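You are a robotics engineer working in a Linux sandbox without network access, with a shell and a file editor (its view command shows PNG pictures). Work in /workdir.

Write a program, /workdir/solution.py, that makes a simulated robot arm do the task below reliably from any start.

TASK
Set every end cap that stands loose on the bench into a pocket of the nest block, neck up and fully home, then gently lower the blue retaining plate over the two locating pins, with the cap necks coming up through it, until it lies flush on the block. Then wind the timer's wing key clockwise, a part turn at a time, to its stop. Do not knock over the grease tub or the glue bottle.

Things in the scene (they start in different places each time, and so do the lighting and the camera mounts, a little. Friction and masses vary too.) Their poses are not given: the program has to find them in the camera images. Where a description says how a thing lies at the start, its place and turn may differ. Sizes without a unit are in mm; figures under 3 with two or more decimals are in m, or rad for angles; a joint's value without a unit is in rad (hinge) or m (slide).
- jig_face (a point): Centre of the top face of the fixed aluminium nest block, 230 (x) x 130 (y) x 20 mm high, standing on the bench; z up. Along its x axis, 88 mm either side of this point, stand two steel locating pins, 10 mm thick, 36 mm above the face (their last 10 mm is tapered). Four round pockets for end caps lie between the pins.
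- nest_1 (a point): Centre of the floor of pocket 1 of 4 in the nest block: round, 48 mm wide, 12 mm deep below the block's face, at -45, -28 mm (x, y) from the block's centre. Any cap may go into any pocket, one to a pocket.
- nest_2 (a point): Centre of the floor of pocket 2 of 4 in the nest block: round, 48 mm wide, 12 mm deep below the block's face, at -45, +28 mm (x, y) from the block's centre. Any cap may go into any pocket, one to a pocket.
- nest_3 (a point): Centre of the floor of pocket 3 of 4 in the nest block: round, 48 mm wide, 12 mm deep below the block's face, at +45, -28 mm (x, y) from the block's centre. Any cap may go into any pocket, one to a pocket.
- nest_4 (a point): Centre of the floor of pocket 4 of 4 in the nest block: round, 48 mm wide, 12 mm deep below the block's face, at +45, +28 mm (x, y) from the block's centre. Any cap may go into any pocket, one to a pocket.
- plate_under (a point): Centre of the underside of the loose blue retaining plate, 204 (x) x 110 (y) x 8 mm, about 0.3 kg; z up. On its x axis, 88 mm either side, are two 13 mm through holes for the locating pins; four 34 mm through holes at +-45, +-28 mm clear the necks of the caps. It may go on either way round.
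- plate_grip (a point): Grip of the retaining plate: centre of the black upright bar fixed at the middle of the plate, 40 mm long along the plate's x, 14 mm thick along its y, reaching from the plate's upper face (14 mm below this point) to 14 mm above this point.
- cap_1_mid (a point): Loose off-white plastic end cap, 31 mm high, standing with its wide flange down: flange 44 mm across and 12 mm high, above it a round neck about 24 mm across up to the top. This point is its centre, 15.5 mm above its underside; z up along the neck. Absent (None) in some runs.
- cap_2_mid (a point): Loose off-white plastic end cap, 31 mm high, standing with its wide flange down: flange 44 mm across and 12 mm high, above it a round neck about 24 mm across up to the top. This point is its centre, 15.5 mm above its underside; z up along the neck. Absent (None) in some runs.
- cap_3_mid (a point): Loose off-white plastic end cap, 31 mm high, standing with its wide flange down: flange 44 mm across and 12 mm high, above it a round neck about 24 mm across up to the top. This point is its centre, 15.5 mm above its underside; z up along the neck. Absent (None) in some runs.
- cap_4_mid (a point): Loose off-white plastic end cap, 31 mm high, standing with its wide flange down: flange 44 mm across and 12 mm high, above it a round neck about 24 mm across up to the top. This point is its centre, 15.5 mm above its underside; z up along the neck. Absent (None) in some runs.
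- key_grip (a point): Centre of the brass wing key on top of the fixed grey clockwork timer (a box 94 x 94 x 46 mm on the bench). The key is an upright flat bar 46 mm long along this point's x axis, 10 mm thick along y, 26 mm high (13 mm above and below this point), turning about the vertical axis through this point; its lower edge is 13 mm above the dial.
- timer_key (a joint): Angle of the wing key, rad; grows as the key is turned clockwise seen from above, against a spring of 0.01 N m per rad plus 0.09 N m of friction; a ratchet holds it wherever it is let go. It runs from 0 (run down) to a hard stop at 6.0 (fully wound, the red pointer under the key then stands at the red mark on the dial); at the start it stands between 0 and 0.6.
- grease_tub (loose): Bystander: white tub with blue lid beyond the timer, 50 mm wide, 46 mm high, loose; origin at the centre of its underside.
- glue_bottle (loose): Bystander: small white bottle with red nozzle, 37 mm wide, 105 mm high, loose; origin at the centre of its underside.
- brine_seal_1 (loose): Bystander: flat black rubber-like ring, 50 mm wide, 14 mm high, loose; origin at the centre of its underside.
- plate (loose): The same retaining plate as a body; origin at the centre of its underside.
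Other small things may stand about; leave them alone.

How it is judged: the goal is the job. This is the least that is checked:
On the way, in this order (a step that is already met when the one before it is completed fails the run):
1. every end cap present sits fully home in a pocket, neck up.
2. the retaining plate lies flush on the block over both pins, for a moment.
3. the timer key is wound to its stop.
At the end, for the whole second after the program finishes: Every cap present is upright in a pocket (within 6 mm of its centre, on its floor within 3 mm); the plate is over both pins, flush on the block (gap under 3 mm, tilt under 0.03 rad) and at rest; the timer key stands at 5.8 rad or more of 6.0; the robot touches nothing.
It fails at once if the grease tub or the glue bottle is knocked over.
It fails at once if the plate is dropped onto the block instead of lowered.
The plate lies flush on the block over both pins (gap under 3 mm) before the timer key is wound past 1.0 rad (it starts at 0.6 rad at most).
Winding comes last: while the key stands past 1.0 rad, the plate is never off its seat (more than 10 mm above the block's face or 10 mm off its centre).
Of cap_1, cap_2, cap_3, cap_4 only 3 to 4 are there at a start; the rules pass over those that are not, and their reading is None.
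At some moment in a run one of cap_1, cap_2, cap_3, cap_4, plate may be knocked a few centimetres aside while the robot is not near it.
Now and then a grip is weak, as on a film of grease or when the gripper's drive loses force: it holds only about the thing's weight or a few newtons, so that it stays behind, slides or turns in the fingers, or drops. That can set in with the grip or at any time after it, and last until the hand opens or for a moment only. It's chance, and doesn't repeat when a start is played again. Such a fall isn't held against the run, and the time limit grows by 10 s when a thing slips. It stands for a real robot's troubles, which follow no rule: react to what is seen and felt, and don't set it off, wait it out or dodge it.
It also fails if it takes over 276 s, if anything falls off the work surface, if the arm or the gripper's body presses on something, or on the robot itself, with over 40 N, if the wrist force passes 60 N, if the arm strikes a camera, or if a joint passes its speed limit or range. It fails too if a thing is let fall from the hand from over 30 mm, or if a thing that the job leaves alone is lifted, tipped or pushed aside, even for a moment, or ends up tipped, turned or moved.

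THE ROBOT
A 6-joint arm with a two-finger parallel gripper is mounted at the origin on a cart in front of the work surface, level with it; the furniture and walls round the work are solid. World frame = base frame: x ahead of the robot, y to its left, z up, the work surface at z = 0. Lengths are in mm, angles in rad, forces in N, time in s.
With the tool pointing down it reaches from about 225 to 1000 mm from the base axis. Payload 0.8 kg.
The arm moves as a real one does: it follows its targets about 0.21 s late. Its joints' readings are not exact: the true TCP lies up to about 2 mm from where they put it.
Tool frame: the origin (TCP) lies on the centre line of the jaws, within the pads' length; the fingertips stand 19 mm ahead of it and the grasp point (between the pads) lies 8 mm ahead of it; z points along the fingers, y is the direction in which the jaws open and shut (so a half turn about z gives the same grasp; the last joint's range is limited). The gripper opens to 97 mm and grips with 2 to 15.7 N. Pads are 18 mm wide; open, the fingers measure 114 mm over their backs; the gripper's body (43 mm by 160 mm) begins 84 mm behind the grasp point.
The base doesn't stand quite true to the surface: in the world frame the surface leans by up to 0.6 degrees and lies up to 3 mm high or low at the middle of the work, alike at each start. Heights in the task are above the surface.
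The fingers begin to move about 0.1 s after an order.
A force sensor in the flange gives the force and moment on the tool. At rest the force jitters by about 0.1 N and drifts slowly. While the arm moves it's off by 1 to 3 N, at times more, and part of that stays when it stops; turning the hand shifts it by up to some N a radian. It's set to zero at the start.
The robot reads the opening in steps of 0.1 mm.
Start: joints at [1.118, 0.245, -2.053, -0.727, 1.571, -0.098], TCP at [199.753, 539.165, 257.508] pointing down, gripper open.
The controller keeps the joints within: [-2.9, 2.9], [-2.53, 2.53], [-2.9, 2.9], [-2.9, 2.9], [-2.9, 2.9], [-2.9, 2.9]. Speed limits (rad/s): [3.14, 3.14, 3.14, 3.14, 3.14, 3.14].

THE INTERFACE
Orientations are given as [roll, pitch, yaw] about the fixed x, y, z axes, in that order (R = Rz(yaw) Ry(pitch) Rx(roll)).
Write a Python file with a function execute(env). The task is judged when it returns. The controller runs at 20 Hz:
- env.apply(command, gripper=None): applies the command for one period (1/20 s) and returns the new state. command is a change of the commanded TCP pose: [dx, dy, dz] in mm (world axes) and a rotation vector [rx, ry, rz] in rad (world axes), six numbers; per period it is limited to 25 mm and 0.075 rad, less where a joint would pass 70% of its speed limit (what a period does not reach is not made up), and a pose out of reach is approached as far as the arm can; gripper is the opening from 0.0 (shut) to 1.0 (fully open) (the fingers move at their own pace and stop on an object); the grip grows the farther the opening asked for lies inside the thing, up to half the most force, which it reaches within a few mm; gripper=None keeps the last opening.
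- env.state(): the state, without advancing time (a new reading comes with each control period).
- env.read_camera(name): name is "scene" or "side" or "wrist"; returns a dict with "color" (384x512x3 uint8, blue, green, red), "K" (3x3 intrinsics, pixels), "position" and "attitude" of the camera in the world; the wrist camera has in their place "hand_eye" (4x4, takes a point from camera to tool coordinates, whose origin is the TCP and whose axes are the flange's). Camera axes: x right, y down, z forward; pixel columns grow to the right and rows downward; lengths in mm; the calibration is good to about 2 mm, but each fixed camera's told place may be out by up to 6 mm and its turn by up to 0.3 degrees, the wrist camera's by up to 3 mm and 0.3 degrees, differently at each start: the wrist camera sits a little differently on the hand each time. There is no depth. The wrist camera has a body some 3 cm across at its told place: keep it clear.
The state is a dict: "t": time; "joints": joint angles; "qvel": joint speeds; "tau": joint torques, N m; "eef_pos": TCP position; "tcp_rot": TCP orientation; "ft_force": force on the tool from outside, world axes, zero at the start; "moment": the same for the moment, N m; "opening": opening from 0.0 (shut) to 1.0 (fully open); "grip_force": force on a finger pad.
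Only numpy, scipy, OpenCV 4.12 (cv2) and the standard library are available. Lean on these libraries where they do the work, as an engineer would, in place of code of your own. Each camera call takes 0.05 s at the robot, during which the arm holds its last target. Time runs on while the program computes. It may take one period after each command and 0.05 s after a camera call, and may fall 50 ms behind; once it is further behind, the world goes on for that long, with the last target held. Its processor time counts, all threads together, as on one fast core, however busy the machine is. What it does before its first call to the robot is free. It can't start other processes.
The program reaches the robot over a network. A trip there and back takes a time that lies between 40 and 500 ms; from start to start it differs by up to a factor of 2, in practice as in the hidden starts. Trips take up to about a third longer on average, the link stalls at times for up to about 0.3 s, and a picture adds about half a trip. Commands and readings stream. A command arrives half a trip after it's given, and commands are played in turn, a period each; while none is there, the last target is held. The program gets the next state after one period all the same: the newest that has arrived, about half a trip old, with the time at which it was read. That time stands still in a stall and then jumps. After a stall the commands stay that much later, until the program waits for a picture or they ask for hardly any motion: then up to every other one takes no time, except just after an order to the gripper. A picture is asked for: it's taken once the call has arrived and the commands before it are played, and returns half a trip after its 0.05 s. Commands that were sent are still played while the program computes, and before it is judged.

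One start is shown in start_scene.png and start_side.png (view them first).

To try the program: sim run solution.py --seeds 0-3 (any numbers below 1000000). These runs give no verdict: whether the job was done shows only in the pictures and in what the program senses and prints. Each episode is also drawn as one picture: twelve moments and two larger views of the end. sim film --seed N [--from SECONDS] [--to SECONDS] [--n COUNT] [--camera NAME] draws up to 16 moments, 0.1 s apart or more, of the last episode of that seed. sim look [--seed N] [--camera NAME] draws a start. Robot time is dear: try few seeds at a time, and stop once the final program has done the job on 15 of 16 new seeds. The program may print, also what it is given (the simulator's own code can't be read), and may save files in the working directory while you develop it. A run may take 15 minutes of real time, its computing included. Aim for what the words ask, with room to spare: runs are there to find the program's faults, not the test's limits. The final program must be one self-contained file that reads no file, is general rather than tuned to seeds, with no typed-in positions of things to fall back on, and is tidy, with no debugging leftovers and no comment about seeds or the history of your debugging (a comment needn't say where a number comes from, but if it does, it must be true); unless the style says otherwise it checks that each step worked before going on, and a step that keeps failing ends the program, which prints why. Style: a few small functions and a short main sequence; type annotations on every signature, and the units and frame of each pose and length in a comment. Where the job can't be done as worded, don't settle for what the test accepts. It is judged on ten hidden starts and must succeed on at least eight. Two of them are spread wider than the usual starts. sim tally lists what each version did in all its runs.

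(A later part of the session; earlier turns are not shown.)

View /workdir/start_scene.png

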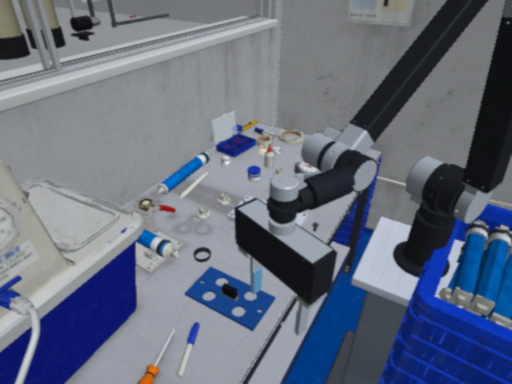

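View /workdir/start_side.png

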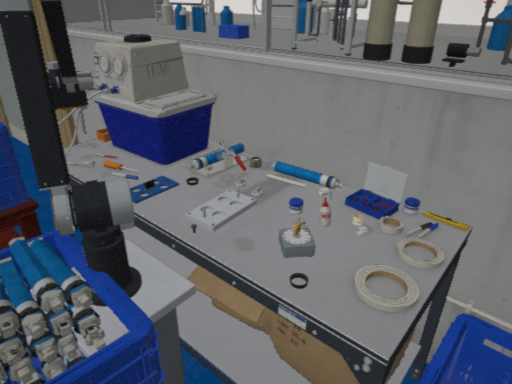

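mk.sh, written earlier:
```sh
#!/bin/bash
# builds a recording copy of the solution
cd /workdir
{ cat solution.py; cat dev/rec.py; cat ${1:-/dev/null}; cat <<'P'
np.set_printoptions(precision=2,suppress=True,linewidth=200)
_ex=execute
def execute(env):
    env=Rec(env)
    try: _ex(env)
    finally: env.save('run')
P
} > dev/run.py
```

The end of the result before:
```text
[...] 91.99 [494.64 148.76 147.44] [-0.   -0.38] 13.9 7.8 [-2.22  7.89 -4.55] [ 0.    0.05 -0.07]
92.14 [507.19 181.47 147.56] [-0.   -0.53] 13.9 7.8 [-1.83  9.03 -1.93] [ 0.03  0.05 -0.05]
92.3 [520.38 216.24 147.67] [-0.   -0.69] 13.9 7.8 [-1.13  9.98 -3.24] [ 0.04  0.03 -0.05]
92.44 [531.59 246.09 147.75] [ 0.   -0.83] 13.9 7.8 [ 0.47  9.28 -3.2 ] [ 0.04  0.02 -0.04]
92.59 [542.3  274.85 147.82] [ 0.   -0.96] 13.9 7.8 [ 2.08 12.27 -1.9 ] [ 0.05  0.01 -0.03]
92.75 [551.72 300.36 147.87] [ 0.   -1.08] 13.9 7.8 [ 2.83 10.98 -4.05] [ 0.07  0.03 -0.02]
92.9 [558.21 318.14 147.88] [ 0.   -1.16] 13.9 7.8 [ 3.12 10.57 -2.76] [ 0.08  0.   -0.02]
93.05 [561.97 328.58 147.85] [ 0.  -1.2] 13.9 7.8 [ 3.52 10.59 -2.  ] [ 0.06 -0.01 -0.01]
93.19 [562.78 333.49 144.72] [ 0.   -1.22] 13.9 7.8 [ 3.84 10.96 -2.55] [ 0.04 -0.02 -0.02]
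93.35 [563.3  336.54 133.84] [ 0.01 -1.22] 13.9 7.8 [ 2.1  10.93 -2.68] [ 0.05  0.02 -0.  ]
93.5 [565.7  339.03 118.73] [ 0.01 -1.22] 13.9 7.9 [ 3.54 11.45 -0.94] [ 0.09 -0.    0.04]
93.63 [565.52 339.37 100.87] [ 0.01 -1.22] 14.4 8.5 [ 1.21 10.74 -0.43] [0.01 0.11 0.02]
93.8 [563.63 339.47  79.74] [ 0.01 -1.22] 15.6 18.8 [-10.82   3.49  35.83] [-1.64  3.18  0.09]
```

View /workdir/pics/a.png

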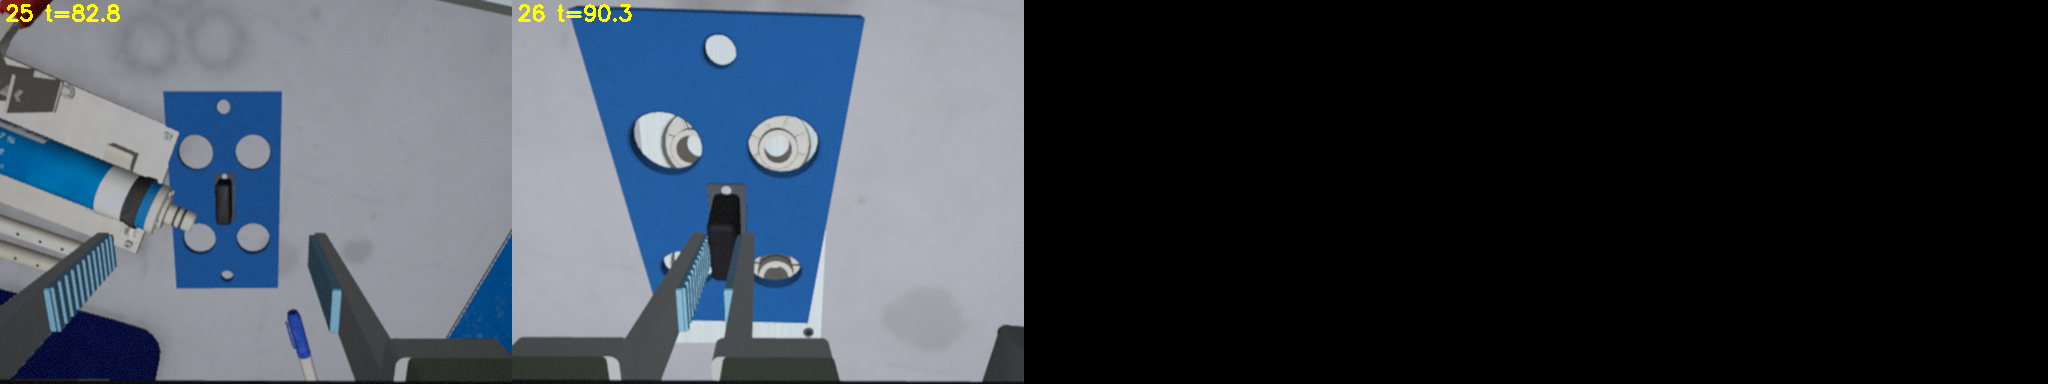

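```bash
cd /workdir; python3 - <<'E'
import sys; sys.path.insert(0,'dev')
from lib import *
shots,log=pickle.load(open(glob.glob('dev/rec/010*')[0],'rb'))
a=np.hstack([shots[i][0]['color'] for i in (1,2)]); b=cv2.resize(shots[25][0]['color'][60:316,40:381],(1024,768),interpolation=cv2.INTER_CUBIC)
cv2.imwrite('pics/a.png',np.vstack([a,b]))
E
sim film --seed 8 --from 84.8 --to 87.2 --n 6 --camera scene
```

View /workdir/pics/a.png

View /workdir/pics/part_0_8.png

```text
picture: /workdir/pics/part_1_8.png
```

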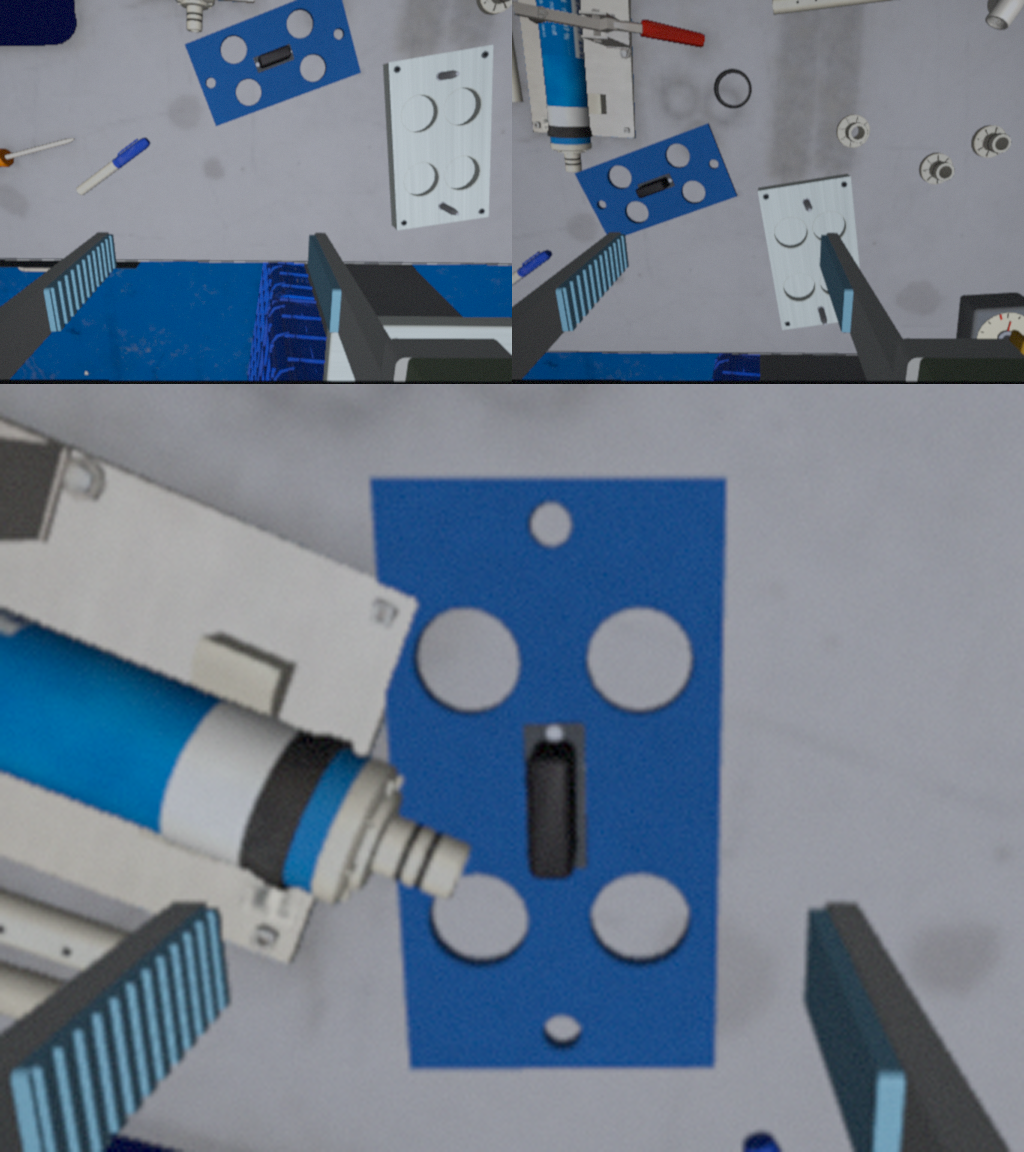

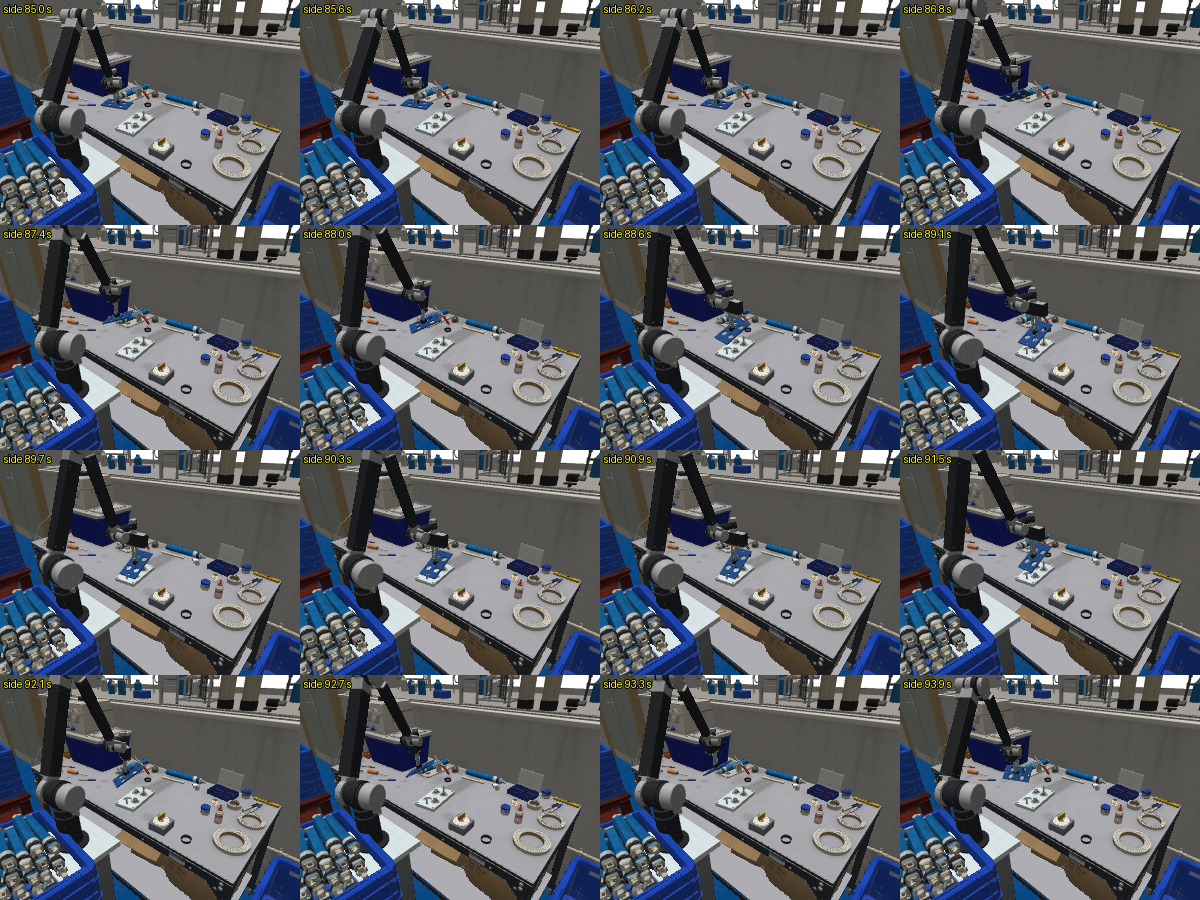

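```bash
cd /workdir; PYTHONPATH=dev python3 - <<'E'
from ed import *
func('points_of','''def points_of(view: View, mask: Array, z: float, step: float) -> Array:
    """World points, `step` mm apart, of what a mask covers, taking it to lie at world height z."""
    values, seen, grid = view.overview(mask, z, step)
    cells = np.argwhere(values * seen > 0.5)
    return np.c_[cells, np.ones(len(cells))] @ grid.T


def clutter(view: View, pose: Array) -> Array:
    """The xy, in a thing's frame, of the sharp edges round about it; the stains on the bench are too soft to count."""
    sharp = ndimage.gaussian_gradient_magnitude(np.log(view.grey + 20), 1.0) > 0.025
    return transform(np.linalg.inv(pose), points_of(view, sharp, pose[2, 3] + 8, 2.0))[:, :2]


''','def spots')
func('survey','''def survey(arm: Arm, shift: Sequence[float] = (0, 0)) -> list[View]:
    """Views of the whole work area, from places moved by `shift` (mm, world xy)."""
    views = []
    for place in SURVEY:
        arm.travel([*np.add(place, shift), SURVEY_Z, 0, 0])
        views.append(arm.look(0.5, 0.01))
    return views


def search(arm: Arm, views: Sequence[View], find: Callable[[View], Fit], what: str) -> Array:
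    """The pose of a thing from the views at hand or, failing that, from new surveys."""
    score, pose = best_of(map(find, views))
    for shift in ((0, 0), (-60, 70), (40, -70)):
        if score < SURE:
            score, pose = best_of(map(find, survey(arm, shift)))
    if score < SURE:
        raise Failure(f"cannot find {what}")
    return pose


''','def bolt_pixels')
func('best_of','''def best_of(fits: Iterable[Fit]) -> Fit:
    return max(fits, key=lambda fit: fit[0], default=(0.0, np.eye(4)))


''','# ------')
every("tuple[float, Array]","Fit")
rep("Array = np.ndarray\n","Array = np.ndarray\nFit = tuple[float, Array]  # a score from 0 to 1 and a pose\n")
rep("Any, Sequence","Any, Callable, Iterable, Sequence")
rep("TRIES = 5\n","SURE = 0.62  # the least score at which a fit is believed\nTRIES = 5\n")
rep("fit[0] > 0.62","fit[0] > SURE")
rep("    fits = [(0.0, np.eye(4))]\n","    fits = []\n")
rep("        if score > 0.6:\n            fits.append","        if score > SURE:\n            fits.append")
rep("if score > 0.6 and seen.all()","if score > SURE and seen.all()")
rep("return score > 0.6 and aside","return score > SURE and aside")
rep("""best_of([(0.0, np.eye(4))] + [
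        fit_edges(view, view.image[..., 0], DIAL_EDGES, guess, (20, 20, 1, 0, 0, 0), (16, 10, 5, 2))
        for guess in guesses])""","""best_of(fit_edges(view, view.image[..., 0], DIAL_EDGES, guess, (20, 20, 1, 0, 0, 0), (16, 10, 5, 2))
                   for guess in guesses)""")
rep("(600, 130), (600, -170)","(615, 130), (615, -170)")
rep("yaw + turn * np.pi / 2, height, 35)","np.clip(yaw + turn * np.pi / 2, -2.4, 2.4), height, 35)")
i=__import__('ed').s.index('def see_in_hand')
func('see_in_hand','''def see_in_hand(arm: Arm, part: Part) -> Array | None:
    """The world pose of the thing in the fingers, or None if it is gone or hangs too badly to be seated."""
    view = arm.look()
    guess = shifted(view.tool, [0, 0, FINGERTIP + part.tip_height, np.pi, 0, 0])
    score, pose = best_of(part.fit_held(view, shifted(guess, [0, 0, -slid, 0, 0, 0])) for slid in (0, 7))
    print("DBG hand", part.name, arm.state["t"], round(score, 2), round(arm.gap(), 1), round(arm.state["grip_force"], 1), (np.linalg.inv(guess) @ pose)[:3, 3], (np.linalg.inv(guess) @ pose)[:2, 2])
    return pose if holding(arm, part) and score > SURE and offset_from(pose, guess)[2] < 0.45 else None


def aligned(hand: Array, part: Part, pose: Array, seat: Array) -> Array:
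    """The hand that puts a thing, now held at `pose` by `hand`, onto its seat."""
    turn = nearest_turn(heading(seat) - heading(pose), 0.0) if part is PLATE else 0.0
    goal = hand + [0, 0, 0, turn, np.arcsin(pose[:3, 0] @ seat[:3, 2])]
    goal[:3] = seat[:3, 3] - (hand_rotation(goal) * hand_rotation(hand).inv()).apply(pose[:3, 3] - hand[:3])
    return goal


def insert(arm: Arm, part: Part, seat: Array) -> bool:
    """Line up the held thing over its seat and lower it home, searching a little if it catches."""
    over = arm.hand[2]
    for nudge in ((0, 0), (0, 0), (0, 0), (1.5, 0), (-1.5, 0), (0, 1.5), (0, -1.5)):  # mm, seat's frame
        pose = see_in_hand(arm, part)
        if pose is None:
            return False
        home = aligned(arm.hand, part, pose, shifted(seat, [*nudge, 0, 0, 0, 0]))
        large_turn = abs(home[4] - arm.hand[4]) > 0.1
        arm.glide([*home[:2], over, *home[3:]])
        if large_turn:
            continue
        arm.glide_z(home[2] + part.entry + 4, 150.0)
        arm.hold(0.5)
        left = arm.lower(home[2] - 1.5)
        print("DBG lower", arm.state["t"], round(left, 2), arm.state["ft_force"], arm.gap())
        if left < 7 or not holding(arm, part):
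            return holding(arm, part)
        arm.glide_z(home[2] + part.entry + 4, 40.0)
        arm.glide_z(over)
    return False


def transfer(arm: Arm, part: Part, seat: Array, yaw: float, clearance: float) -> bool:
    """Carry the thing just gripped to its seat, its underside at world height `clearance`, turning the hand to `yaw`.

    A thing that cannot be seated is set back down where it was.
    """
    start, over = arm.hand, clearance + part.tip_height + FINGERTIP
    arm.glide_z(start[2] + 10, 60.0)
    arm.travel([*seat[:2, 3], over, yaw, 0], over, 250.0)
    seated = insert(arm, part, seat)
    if not seated and arm.gap() > 5:
        arm.travel([*start[:2], over, *start[3:]], over, 250.0)
        arm.hold(0.6)
        arm.lower(start[2] - 3)
    return seated


''','# ------')
rep('''    entry: float  # mm above its seat at which it can first touch the block
''','''    entry: float  # mm above its seat at which it can first touch the block
    fit_held: Callable[[View, Array], Fit]  # its pose in the fingers, from a guess
''')
rep('CAP = Part("cap", 24.0, 16.0, 12.0)','CAP = Part("cap", 24.0, 16.0, 12.0, partial(fit_cap, freedom=(1, 1, 3, 0, 0.05, 0)))')
rep('12.5, PIN_HEIGHT)','12.5, PIN_HEIGHT, fit_plate)')
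rep("import cached_property","import cached_property, partial")
every("part.width + 18","part.width + 15")
func('roomy_yaw','''def roomy_yaw(view: View, cap: Array, tall: Array) -> float:
    """A hand yaw that keeps the fingers off the cap's neighbours and the gripper's body off the `tall` world points."""
    low = clutter(view, upright(cap[:3, 3]))
    low = low[np.hypot(*low.T) > 26]

    def room(yaw: float) -> float:
        axis = np.linspace(-1, 1, 17)[:, None] * [np.sin(yaw), -np.cos(yaw)]
        fingers = cdist(28 * axis, low).min(initial=99) - 9
        body = cdist(cap[:2, 3] + 80 * axis, tall[:, :2]).min() - 35
        return 2 * min(fingers, 10) + min(body, 15) - abs(yaw)

    return max(np.linspace(-np.pi / 2, np.pi / 2, 13), key=room)


''','def revisit_cap')
func('move_cap','''def move_cap(arm: Arm, cap: Array, view: View, seat: Array, tall: Array, bench: float) -> bool:
    """Set a cap into a pocket, keeping clear of what stands round it in the view and of the `tall` world points."""
    yaw = roomy_yaw(view, cap, tall)
    print("DBG yaw", round(yaw, 2))
    passes_tall = cdist(np.linspace(cap[:2, 3], seat[:2, 3], 30), tall[:, :2]).min() < 75
    seated = grip(arm, CAP, cap, yaw) and transfer(arm, CAP, seat, yaw, bench + (120 if passes_tall else 68))
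    release(arm, CAP)
    return seated


''','def load_caps')
rep("""    tall = np.vstack([circle(40, dial[:3, 3], 12)[:, :2], *(points_of(view, "red", bench + 85) for view in views)])
""","""    nozzle = [points_of(view, colours(view)["red"], bench + 85, 4.0) for view in views]
    tall = np.vstack([circle(40, dial[:3, 3], 12)[:, :3], *nozzle])
""")
rep("move_cap(arm, *sighting, others, seats[pocket], block, tall)","move_cap(arm, *sighting, seats[pocket], tall, bench)")
func('fit_retainer','''def way_out(view: View, plate: Array) -> Array:
    """The level world shift, in mm, that takes the plate out from under or beside other things, or zero."""
    def beyond(xy: Array) -> Array:
        return (np.abs(xy) - [102, 55]).max(axis=1)

    xy = clutter(view, plate)
    own = ((np.abs(beyond(xy)) < 5) | (np.abs(xy) < [32, 17]).all(axis=1)
           | (cdist(xy, POCKETS[:, :2]).min(axis=1) < 22) | (cdist(xy, PINS[:, :2]).min(axis=1) < 12))
    xy = xy[~own & (beyond(xy) < 100)]
    now = beyond(xy) < 10

    def cost(shift: Array) -> float:
        met = np.any([beyond(xy - share * shift) < np.where(now, np.minimum(beyond(xy), 0), 5) for share in (0.3, 0.6, 1)], axis=0)
        return 10 * (met & (beyond(xy) > 0)).sum() + 3 * (beyond(xy - shift) < 10).sum() + 0.2 * np.hypot(*shift)

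    shifts = np.vstack([circle(radius, (0, 0, 0), 16)[:, :2] for radius in (0, 15, 30, 45, 60, 75)])
    return plate[:2, :2] @ min(shifts, key=cost)


def fit_retainer(arm: Arm, plate: Array, block: Array) -> None:
    heights = block[2, 3] + np.array([-BLOCK_HEIGHT, 0, 20, 40])
    for _ in range(TRIES + 2):
        view = arm.look_at(plate[:3, 3], nearest_turn(heading(plate), 0.0), 330, 25)
        score, seen = find_plate(view, heights)
        aside, height, tilt = offset_from(seen, block)
        print("DBG plate", round(score, 2), seen[:3, 3], seen[:2, 2], np.round([aside, height, tilt], 3))
        if score < SURE:
            plate = search(arm, [], partial(find_plate, heights=heights), "the plate")
        elif aside < 4 and height < 2 and tilt < 0.025:
            print("the plate lies flush")
            return
        elif offset_from(seen, plate)[0] > 25:
            plate = seen
        else:
            plate, shift = seen, way_out(view, seen) * (height < -10)
            print("DBG shift", shift)
            if grip(arm, PLATE, plate, nearest_turn(heading(plate), 0.0)):
                arm.glide_z(arm.hand[2] + 2.5)
                arm.glide(arm.hand + [*shift, 0, 0, 0], 80.0)
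                if transfer(arm, PLATE, block, heading(block), block[2, 3] + 95):
                    plate = block
            release(arm, PLATE)
    raise Failure("the plate will not lie flush on the block")


def read_key(arm: Arm, dial: Array) -> tuple[Array, float, float]:
    """The dial's pose, and the world headings of the key's bar and of the red mark."""
    view = arm.look_at(dial[:3, 3], np.arctan2(dial[1, 3], dial[0, 3]), 245)
    score, dial = find_dial(view, dial[2, 3] - DIAL_HEIGHT)
    bar = (points_of(view, colours(view)["brass"], dial[2, 3] + KEY_TOP, 1.0) - dial[:3, 3])[:, :2]
    bar = bar[np.hypot(*bar.T) < 30]
    mark = (points_of(view, colours(view)["red"], dial[2, 3], 1.0) - dial[:3, 3])[:, :2]
    mark = mark[np.abs(np.hypot(*mark.T) - 37) < 4]
    if score < SURE or len(bar) < 100 or len(mark) < 3:
        raise Failure("cannot see the timer's key and its red mark")
    axis = np.linalg.eigh(np.cov(bar.T))[1][:, 1]
    print("DBG key", dial[:3, 3], bar.mean(0), len(bar), len(mark))
    return dial, np.arctan2(axis[1], axis[0]), np.arctan2(*mark.mean(axis=0)[::-1])


def turn_key(arm: Arm, dial: Array, bar: float, stroke: float) -> None:
    """Grip the key, whose bar has world heading `bar`, turn it clockwise by `stroke` and let go."""
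    yaw = nearest_turn(bar, arm.state["joints"][0] + stroke / 2)  # centres the stroke in the last joint's range
    if grip(arm, KEY, dial, yaw):
        arm.glide(arm.hand - [0, 0, 0, stroke, 0], spin=1.2)
        arm.hold(0.4)
    release(arm, KEY)


def wind_timer(arm: Arm, dial: Array) -> None:
    expected = 0.3  # rad; settles which end of the bar is the pointer's
    for _ in range(TRIES + 3):
        dial, bar, mark = read_key(arm, dial)
        angle = nearest_turn(KEY_STOP - (bar - mark), expected)
        print("DBG angle", arm.state["t"], angle)
        if angle > KEY_STOP - 0.07:
            print("the timer is wound")
            return
        stroke = min(STROKE, KEY_STOP - angle + 0.15)
        turn_key(arm, dial, bar, stroke)
        expected = angle + stroke / 2
    raise Failure(f"the key will not wind past {angle:.2f} rad")


def execute(env: Any) -> None:
    cv2.setNumThreads(1)
    arm = Arm(env)
    try:
        views = survey(arm)
        block = calibrate(arm, search(arm, views, find_block, "the nest block"))
        views = [replace(view, hand_eye=arm.hand_eye, lean=arm.lean) for view in views]
        bench = block[2, 3] - BLOCK_HEIGHT
        plate = search(arm, views, partial(find_plate, heights=[bench]), "the plate")
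        dial = search(arm, views, partial(find_dial, bench=bench), "the timer")
        load_caps(arm, views, block, dial)
        fit_retainer(arm, plate, block)
        wind_timer(arm, dial)
    except Failure as failure:
        print(f"stopped: {failure}")
#END''','        print(f"stopped')
import ed
ed.s=ed.s[:ed.s.index('#END')]
rep('''    entry: float  # mm above its seat at which it can first touch the block
    fit_held: Callable[[View, Array], Fit]  # its pose in the fingers, from a guess
''','''    entry: float = 0.0  # mm above its seat at which it can first touch the block
''')
rep(', partial(fit_cap, freedom=(1, 1, 3, 0, 0.05, 0)))',')')
rep('12.5, PIN_HEIGHT, fit_plate)','12.5, PIN_HEIGHT)\nKEY = Part("key", 10.0, 18.0)')
rep("mm of the fingertips above its underside","mm of the fingertips above the origin of its pose")
rep("""    score, pose = best_of(part.fit_held(view""","""    fit = fit_plate if part is PLATE else partial(fit_cap, freedom=(1, 1, 3, 0, 0.05, 0))
    score, pose = best_of(fit(view""")
save()
E
cat > dev/t11.py <<'E'
import sys; sys.path[:0]=['dev','.']
from t6 import *
ims=[]
for n in (3,4,5,6,7,8,10,11,12,13):
    vs,block,shots,log=load(n)
    for v in vs[10:]:
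        if abs(v.camera[2,3]-330)<6 and v.gap>90 and v.tool[1,3]>150:
            s,p=find_plate(v,[0])
            if s>.6:
                d=way_out(v,p); print(n,p[:2,3],d)
                im=v.image.copy()
                xy=clutter(v,p)
                for x,y in v.project(transform(p,np.c_[xy,np.full(len(xy),8)])): cv2.circle(im,(int(x),int(y)),1,(0,0,255),-1)
                q=p.copy(); q[:2,3]+=d
                for x,y in v.project(transform(q,rectangle(204,110,8,0)[:,:3])): cv2.circle(im,(int(x),int(y)),2,(0,255,0),-1)
                ims.append(im)
    for v in vs[10:]:
        if 280<v.camera[2,3]<293 and v.tool[1,3]<-200 and abs(heading(v.tool))>.1:
            s,p=find_dial(v,-2); px=v.project(p[:3,3]+[0,0,39]).astype(int); print('   key',v.image[px[1]-3:px[1]+3,px[0]-3:px[0]+3].mean((0,1))); break
ims=ims[:12]
while len(ims)%4: ims.append(ims[0]*0)
cv2.imwrite('pics/a.png',np.vstack([np.hstack(ims[i:i+4]) for i in range(0,len(ims),4)]).astype(np.uint8))
E
python3 dev/t11.py | grep -v DBG
```

View /workdir/pics/a.png

```text
3 [397.53 325.99] [0. 0.]
   key [ 89.17 149.64 182.89]
4 [403.65 313.04] [0. 0.]
4 [402.5  313.63] [0. 0.]
   key [ 50.92 129.36 154.64]
5 [477.25 308.24] [-11.48   9.66]
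   key [ 50.47 144.25 174.64]
6 [397.2  414.98] [0. 0.]
   key [ 50.83 135.83 164.86]
7 [407.09 377.58] [0. 0.]
   key [ 73.11 153.5  185.39]
8 [471.64 236.83] [44.45  6.99]
   key [ 46.39 134.11 169.03]
10 [564.61 338.47] [-42.31 -15.32]
11 [563.79 231.35] [-42.73  14.12]
   key [ 56.08 148.31 182.47]
12 [387.3 442.9] [ 8.87 12.09]
   key [ 46.75 138.22 169.64]
13 [410.75 390.13] [0. 0.]
   key [ 82.56 137.81 164.36]
```

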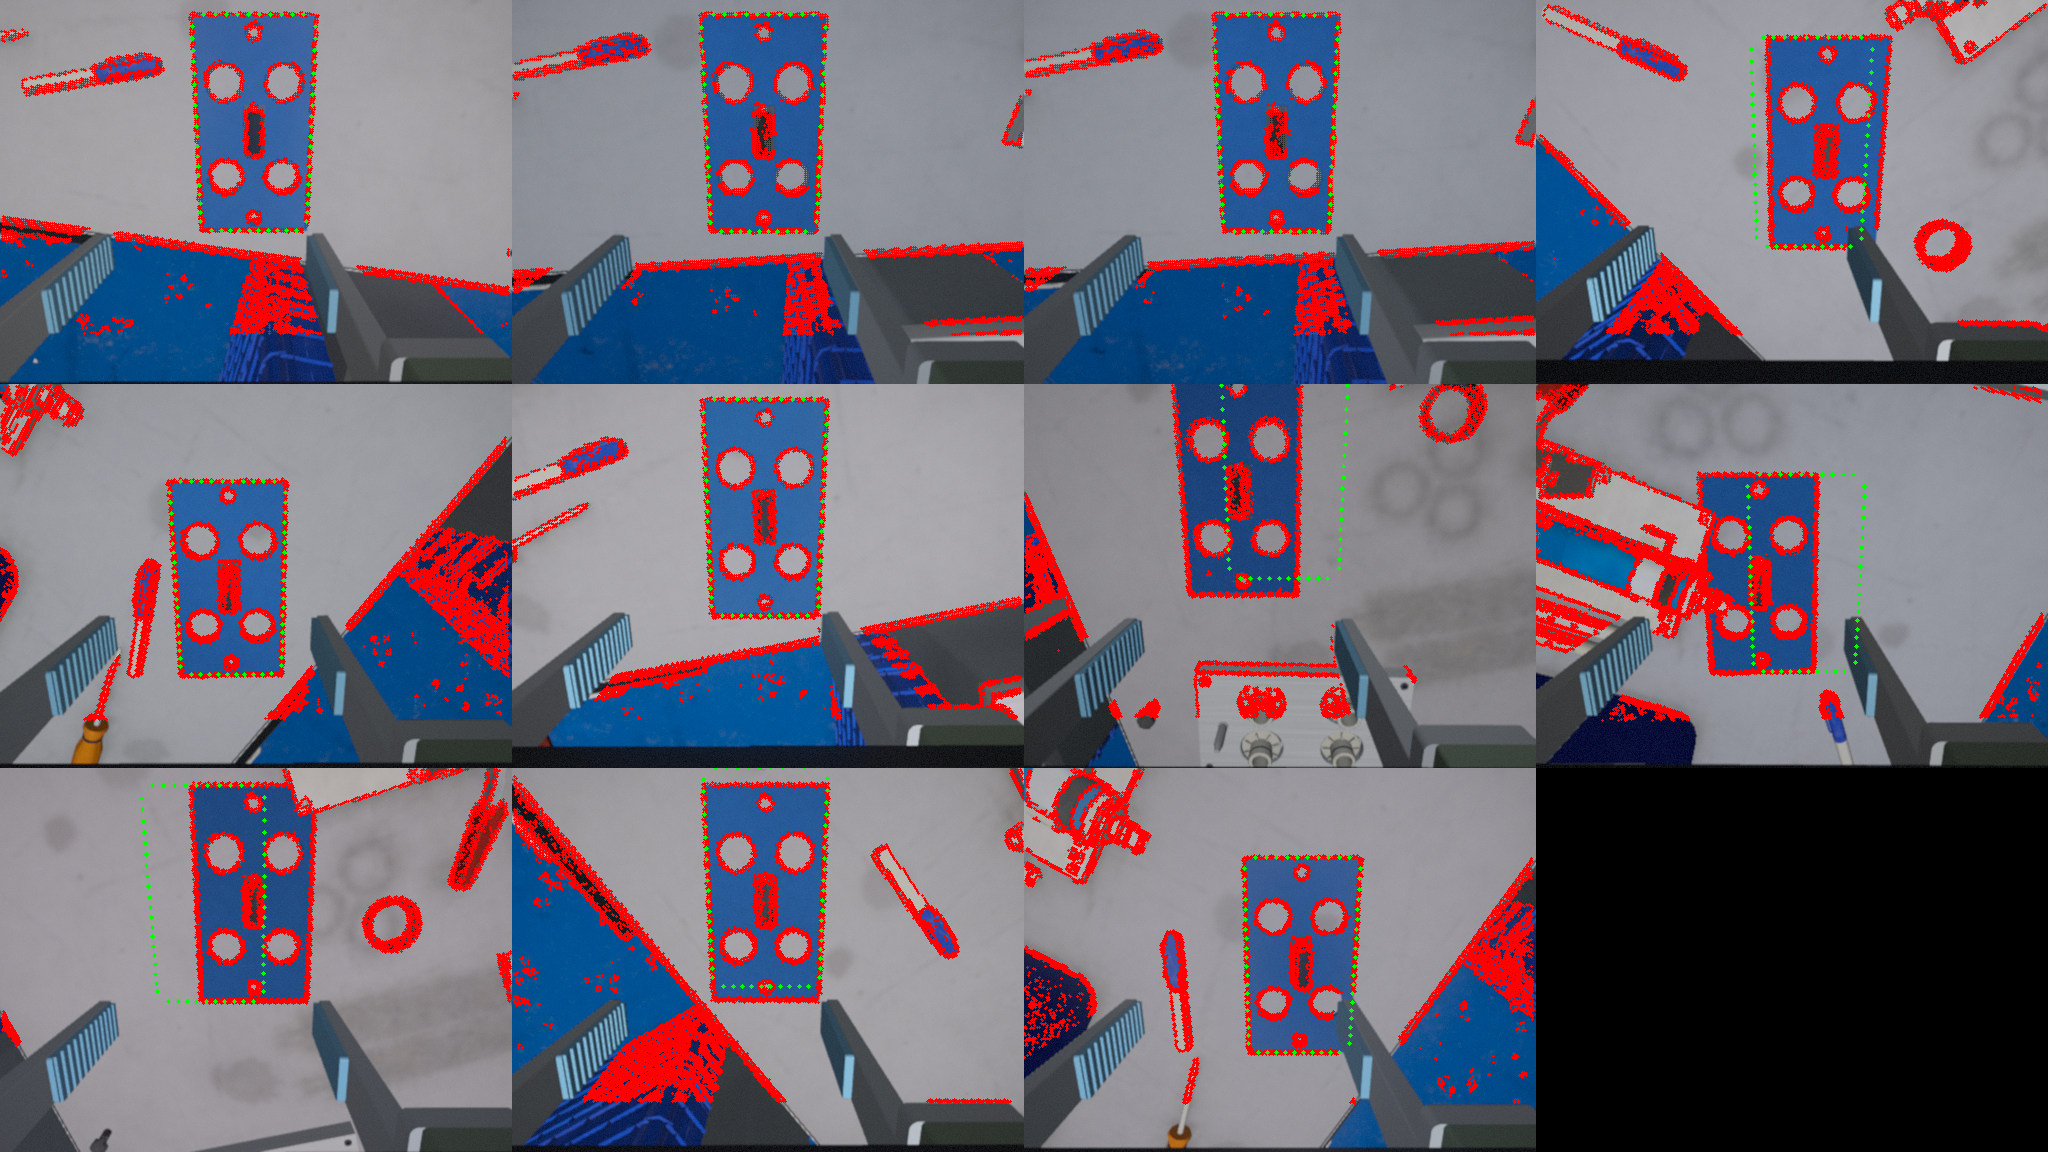

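```bash
cd /workdir; PYTHONPATH=dev python3 - <<'E'
from ed import *
func('clutter','''def clutter(view: View, pose: Array, within: float) -> Array:
    """The xy, in a thing's frame, of the sharp edges and the unseen ground round it; stains are too soft to count."""
    sharp = ndimage.gaussian_gradient_magnitude(np.log(view.grey + 40), 1.0) > 0.022
    values, seen, grid = view.plan(sharp, pose[:3, 3] + [0, 0, 8], within, 2.0)
    return transform(np.linalg.inv(pose), world_points((values > 0.5) | (seen == 0), grid))[:, :2]


''','def spots')
func('points_of','''def world_points(cells: Array, grid: Array) -> Array:
    """World points of the true cells of a plan."""
    return np.argwhere(cells) @ grid[:, :2].T + grid[:, 2]


def points_of(view: View, colour: str, z: float, step: float) -> Array:
    """World points, `step` mm apart, of all that has a colour, taking it to lie at world height z."""
    values, seen, grid = view.overview(colours(view)[colour], z, step)
    return world_points(values * seen > 0.5, grid)


''','def clutter')
rep('points_of(view, colours(view)["red"], bench','points_of(view, "red", bench')
rep('points_of(view, colours(view)["red"], dial','points_of(view, "red", dial')
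rep('points_of(view, colours(view)["brass"], dial','points_of(view, "brass", dial')
rep("clutter(view, upright(cap[:3, 3]))","clutter(view, upright(cap[:3, 3]), 50)")
rep("red > 1.8 * blue + 10","red > 1.4 * blue + 10")
func('way_out','''def way_out(view: View, plate: Array) -> Array:
    """The world xy shift, in mm, that slides the plate from under anything that overhangs it; zero if it lies free."""
    def beyond(xy: Array) -> Array:
        return (np.abs(xy) - PLATE_SIZE / 2).max(axis=1)

    def cost(shift: Array) -> float:
        closest = np.min([beyond(xy - share * shift) for share in (0.3, 0.6, 1)], axis=0)
        struck = (beyond(xy) > 0) & (closest < np.minimum(beyond(xy), 5))
        return 10 * struck.sum() + 2 * (beyond(xy - shift) < 10).sum() + 0.4 * np.hypot(*shift)

    xy = clutter(view, plate, 200)
    own = ((np.abs(beyond(xy)) < 5) | (np.abs(xy) < [32, 17]).all(axis=1)  # the plate's rim, bar and holes
           | (cdist(xy, POCKETS[:, :2]).min(axis=1) < 22) | (cdist(xy, PINS[:, :2]).min(axis=1) < 12))
    xy = xy[~own & (beyond(xy) < 85)]
    shifts = np.vstack([circle(radius, (0, 0, 0), 16)[:, :2] for radius in range(0, 76, 15)])
    return plate[:2, :2] @ min(shifts, key=cost)


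''','def fit_retainer')
rep("rectangle(204, 110, 8, 8)","rectangle(*PLATE_SIZE, 8, 8)")
rep("KEY_STOP = 6.0","PLATE_SIZE = np.array([204.0, 110.0])  # mm, plate frame\nKEY_STOP = 6.0")
rep("0.0), 330, 25)","0.0), 400, 40)")
rep("seen, way_out(view, seen) * (height < -10)","seen, way_out(view, seen) if height < -10 else np.zeros(2)")
save()
E
python3 dev/t11.py | grep -v "DBG\|key"; dev/mk.sh; sim run dev/run.py --seeds 8,10,11,12 | grep -v "DBG pocket\|DBG key\|drawn"
```

```text
3 [397.53 325.99] [-2.21 14.84]
seed 8: ran (139.29 s, 3.78 s of it while the program computed)
  peaks (forces smoothed over 0.04 s; joint_speed as a share of its limit): {'wrist_N': 15.61, 'joint_speed': 0.58}
  printed:
    DBG calib 19 0.049 [ 1.6  -0.41 -0.39] [ 1.08 -2.16 -0.7   2.27  3.31] [451.28  37.64  19.49]
    DBG caps [array([ 586.25, -130.75,    3.08]), array([ 621.42, -197.88,    4.18]), array([638.33, -11.21,   5.4 ])]
    DBG cap 2.8 [636.12  -9.47   2.03] [-0.   -0.01]
    DBG yaw 0.0
    DBG grip cap 31.3 23.8 7.9
    DBG hand cap 34.2667 0.89 23.8 7.8 [ 0.37  0.55 -1.46] [-0.  0.]
    DBG lower 37.625 2.08 [-6.15  6.2  12.05] 23.795940347970173
    DBG cap 2.5 [ 623.59 -199.23    0.27] [-0.01 -0.01]
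    DBG yaw 0.0
    DBG grip cap 44.85 23.7 7.9
    DBG hand cap 48.8083 0.89 23.7 7.8 [ 0.72  0.17 -0.85] [-0.01 -0.  ]
    DBG lower 52.1583 1.75 [-4.65  6.68 11.79] 23.6693661971831
    DBG cap 1.5 [ 584.8  -131.09    0.6 ] [-0. -0.]
    DBG yaw 0.0
    DBG grip cap 58.9917 24.0 7.9
    DBG hand cap 62.4667 0.89 24.0 7.8 [ 0.23  0.22 -1.52] [-0.01 -0.  ]
    DBG lower 65.8167 1.43 [-4.4   6.5   9.44] 24.04908864954432
    3 caps are home
    DBG plate 0.91 [564.64 338.83  -1.85] [-0.01 -0.03] [321.7  -23.17   0.02]
    DBG plate 0.93 [564.   338.38  -0.53] [-0.   -0.02] [321.05 -21.85   0.01]
    DBG shift [-33.26 -30.31]
    DBG grip plate 87.9167 14.0 7.8
    DBG hand plate 93.0 0.86 14.0 7.8 [-0.21  0.6   0.99] [ 0.   -0.01]
    DBG lower 99.3 0.85 [-3.9   5.43  4.25] 14.049730737365369
    DBG plate 0.81 [451.75  37.13  16.67] [ 0. -0.] [ 0.69 -2.82  0.01]
    the plate lies flush
    DBG angle 105.6917 0.10806337463230342
    DBG grip key 108.3167 10.0 7.9
    DBG angle 116.3 2.302626379035532
    DBG grip key 119.9833 10.0 7.9
    DBG angle 126.9583 4.499792103112835
    DBG grip key 129.6583 10.1 7.8
    DBG angle 137.6917 6.002484338670456
    the timer is wound
    saved /workdir/dev/rec/014_run_74.pkl
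seed 10: ran (141.64 s, 2.31 s of it while the program computed)
  peaks (forces smoothed over 0.04 s; joint_speed as a share of its limit): {'wrist_N': 16.99, 'joint_speed': 0.45}
  printed:
    DBG calib 19 0.048 [ 1.97 -1.3  -1.39] [0.07 2.57 0.48 1.62 3.37] [481.57  -5.52  18.2 ]
    DBG caps [array([ 646.66, -215.58,   -5.42]), array([ 663.37, -125.99,   -5.21]), array([671.09,  17.35,  -0.58]), array([584.93, 220.34,  -0.15])]
    DBG cap 1.2 [584.76 221.54  -1.58] [-0.01 -0.  ]
    DBG yaw 0.0
    DBG grip cap 30.875 24.3 7.9
    DBG hand cap 34.3 0.89 24.3 7.8 [0.22 0.25 0.86] [-0. -0.]
    DBG lower 37.7 1.36 [-0.3   1.85  7.68] 24.42881110190555
    DBG cap 0.9 [670.16  17.23  -1.31] [-0.  0.]
    DBG yaw 0.0
    DBG grip cap 44.5083 24.4 7.8
    DBG hand cap 47.6583 0.89 24.4 7.9 [0.28 0.3  0.32] [-0.  0.]
    DBG lower 51.0583 1.38 [-0.19  1.29  7.89] 24.42881110190555
    DBG cap 0.3 [ 663.22 -126.31   -3.24] [-0.01 -0.01]
    DBG yaw 0.0
    DBG grip cap 58.275 24.4 7.8
    DBG hand cap 61.975 0.89 24.4 7.8 [0.36 0.22 1.54] [-0. -0.]
    DBG lower 65.375 1.27 [-0.35  1.91  9.23] 24.42881110190555
    DBG cap 44.5 [ 690.48 -223.53   -2.24] [-0.01  0.  ]
    DBG cap 0.4 [ 690.28 -223.24   -3.21] [-0. -0.]
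    DBG yaw 0.0
    DBG grip cap 74.4 23.9 7.9
    DBG hand cap 78.6917 0.89 23.9 7.8 [0.29 0.39 1.58] [ 0. -0.]
    DBG lower 82.0417 1.63 [-0.22  1.52  9.29] 23.92251449875725
    4 caps are home
    DBG plate 0.99 [414.47 235.78  -3.25] [ 0. -0.] [250.4  -22.02   0.01]
    DBG shift [0. 0.]
    DBG grip plate 91.1333 14.0 7.8
    DBG hand plate 95.275 0.88 14.0 7.8 [0.08 0.28 1.1 ] [-0.   -0.01]
    DBG lower 101.7833 0.93 [0.78 1.33 4.29] 14.049730737365369
    DBG plate 0.87 [482.01  -5.86  15.82] [-0.   -0.01] [ 0.55 -2.38  0.01]
    the plate lies flush
    DBG angle 108.3333 0.3463512893062841
    DBG grip key 110.9417 10.0 7.8
    DBG angle 119.5167 2.5278155902159654
    DBG grip key 122.6167 10.0 7.8
    DBG angle 130.1583 4.716490785879498
    DBG grip key 134.2167 10.0 7.8
    DBG angle 140.0667 6.0003708076444635
    the timer is wound
    saved /workdir/dev/rec/015_run_969.pkl
seed 11: ran (137.31 s, 3.52 s of it while the program computed)
  peaks (forces smoothed over 0.04 s; joint_speed as a share of its limit): {'wrist_N': 16.14, 'joint_speed': 0.47}
  printed:
    DBG calib 20 0.064 [ 0.06 -1.81 -1.41] [ 1.05 -3.87 -1.05  1.12  3.2 ] [522.83 -74.49  18.39]
    DBG caps [array([610.2 , 236.33,  -4.65]), array([ 606.18, -255.41,   -1.67]), array([537.56, 107.62,  -1.16])]
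    DBG cap 1.2 [538.28 108.64  -3.64] [-0.01 -0.01]
    DBG yaw 0.0
    DBG grip cap 29.8 24.4 7.9
    DBG hand cap 32.8167 0.85 24.4 7.8 [-0.11  0.3   2.55] [-0.  0.]
    DBG lower 36.1583 1.56 [-4.05  1.12  9.5 ] 24.42881110190555
    DBG cap 53.5 [ 658.21 -242.69   -3.88] [-0.02 -0.01]
    DBG cap 0.6 [ 657.64 -242.47   -4.54] [-0.01 -0.  ]
    DBG yaw 0.0
    DBG grip cap 45.0083 24.6 7.9
    DBG hand cap 48.2833 0.84 24.6 7.9 [0.27 0.5  2.15] [-0.01 -0.  ]
    DBG lower 52.325 0.89 [-3.2   1.84  6.71] 24.555385252692624
    DBG cap 2.3 [608.85 238.22  -2.64] [-0.01 -0.01]
    DBG yaw 0.0
    DBG grip cap 59.8917 24.6 7.9
    DBG hand cap 63.925 0.87 24.6 7.8 [0.32 0.33 2.06] [-0.01 -0.  ]
    DBG lower 67.375 1.02 [-3.29  1.71  6.72] 24.555385252692624
    3 caps are home
    DBG plate 0.99 [407.69 229.1   -3.19] [-0. -0.] [324.65 -22.18   0.  ]
    DBG shift [0. 0.]
    DBG grip plate 87.0417 14.0 7.8
    DBG hand plate 91.4833 0.88 14.0 7.8 [-0.53  0.37 -9.37] [-0.01 -0.01]
    DBG lower 97.8417 0.87 [-4.09  1.86  5.6 ] 14.049730737365369
    DBG plate 0.85 [523.28 -74.88  16.04] [ 0.   -0.01] [ 0.59 -2.34  0.01]
    the plate lies flush
    DBG angle 104.0167 0.3960661957221072
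    DBG grip key 106.6917 10.0 7.8
    DBG angle 115.3417 2.5839430221266895
    DBG grip key 118.3333 10.0 7.9
    DBG angle 125.9917 4.763222827841866
    DBG grip key 130.0167 10.0 7.8
    DBG angle 135.675 5.995858222796603
    the timer is wound
    saved /workdir/dev/rec/016_run_514.pkl
seed 12: ran (156.84 s, 3.12 s of it while the program computed)
  peaks (forces smoothed over 0.04 s; joint_speed as a share of its limit): {'wrist_N': 15.56, 'joint_speed': 0.58}
  printed:
    DBG calib 19 0.042 [0.47 0.82 0.43] [0.08 1.75 0.4  1.47 2.8 ] [491.28 -11.75  20.36]
    DBG caps [array([ 687.22, -188.42,   -3.45]), array([ 555.51, -224.28,   -2.32]), array([593.86, 239.04,  -1.88]), array([635.99, 138.78,   4.5 ])]
    DBG cap 2.7 [633.52 140.03  -0.48] [-0.01 -0.  ]
    DBG yaw 0.0
    DBG grip cap 30.9083 24.0 7.9
    DBG hand cap 34.0417 0.89 24.0 7.9 [0.17 0.07 1.79] [0. 0.]
    DBG lower 37.45 1.35 [-1.87  1.75  7.74] 24.04908864954432
    DBG cap 1.9 [592.78 240.59  -0.27] [-0.01  0.  ]
    DBG yaw 0.0
    DBG grip cap 44.625 24.3 7.9
    DBG hand cap 48.325 0.89 24.3 7.8 [0.32 0.27 1.61] [-0.01  0.  ]
    DBG lower 51.7667 1.14 [-2.37  2.01  8.7 ] 24.302236951118473
    DBG cap 0.3 [ 687.22 -188.08   -2.18] [-0.01 -0.  ]
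    DBG yaw 0.52
    DBG grip cap 61.4917 24.4 7.9
    DBG hand cap 64.925 0.89 24.4 7.9 [0.54 0.36 2.45] [-0.  0.]
    DBG lower 68.4167 1.28 [-2.33  1.55  7.26] 24.42881110190555
    DBG cap 1.6 [ 629.31 -213.56   -2.01] [-0.01  0.  ]
    DBG yaw -0.52
    DBG grip cap 88.2917 23.7 6.3
    DBG hand cap 92.225 0.87 23.8 7.9 [1.55 0.46 3.26] [-0.01 -0.  ]
    DBG lower 96.1833 1.46 [-1.57  3.39 10.6 ] 23.92251449875725
    4 caps are home
    DBG plate 0.96 [361.11 242.06  -1.74] [-0.01 -0.01] [285.23 -22.21   0.01]
    DBG shift [0. 0.]
    DBG grip plate 106.2583 14.0 7.8
    DBG hand plate 110.6083 0.87 14.0 7.8 [0.14 0.28 1.39] [ 0.01 -0.01]
    DBG lower 117.0583 0.93 [-1.54  2.27  3.9 ] 14.049730737365369
    DBG plate 0.82 [491.64 -11.99  17.91] [ 0.   -0.01] [ 0.43 -2.44  0.01]
    the plate lies flush
    DBG angle 123.35 0.06332738730920351
    DBG grip key 125.8667 10.0 7.9
    DBG angle 134.1583 2.2517568902996885
    DBG grip key 137.3917 10.0 7.9
    DBG angle 144.6917 4.442313488531072
    DBG grip key 149.0417 10.0 7.8
    DBG angle 155.1917 6.002315493273777
    the timer is wound
    saved /workdir/dev/rec/017_run_570.pkl
4 run
Traceback (most recent call last):
  File "/workdir/dev/t11.py", line 12, in <module>
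    xy=clutter(v,p)
TypeError: clutter() missing 1 required positional argument: 'within'
```

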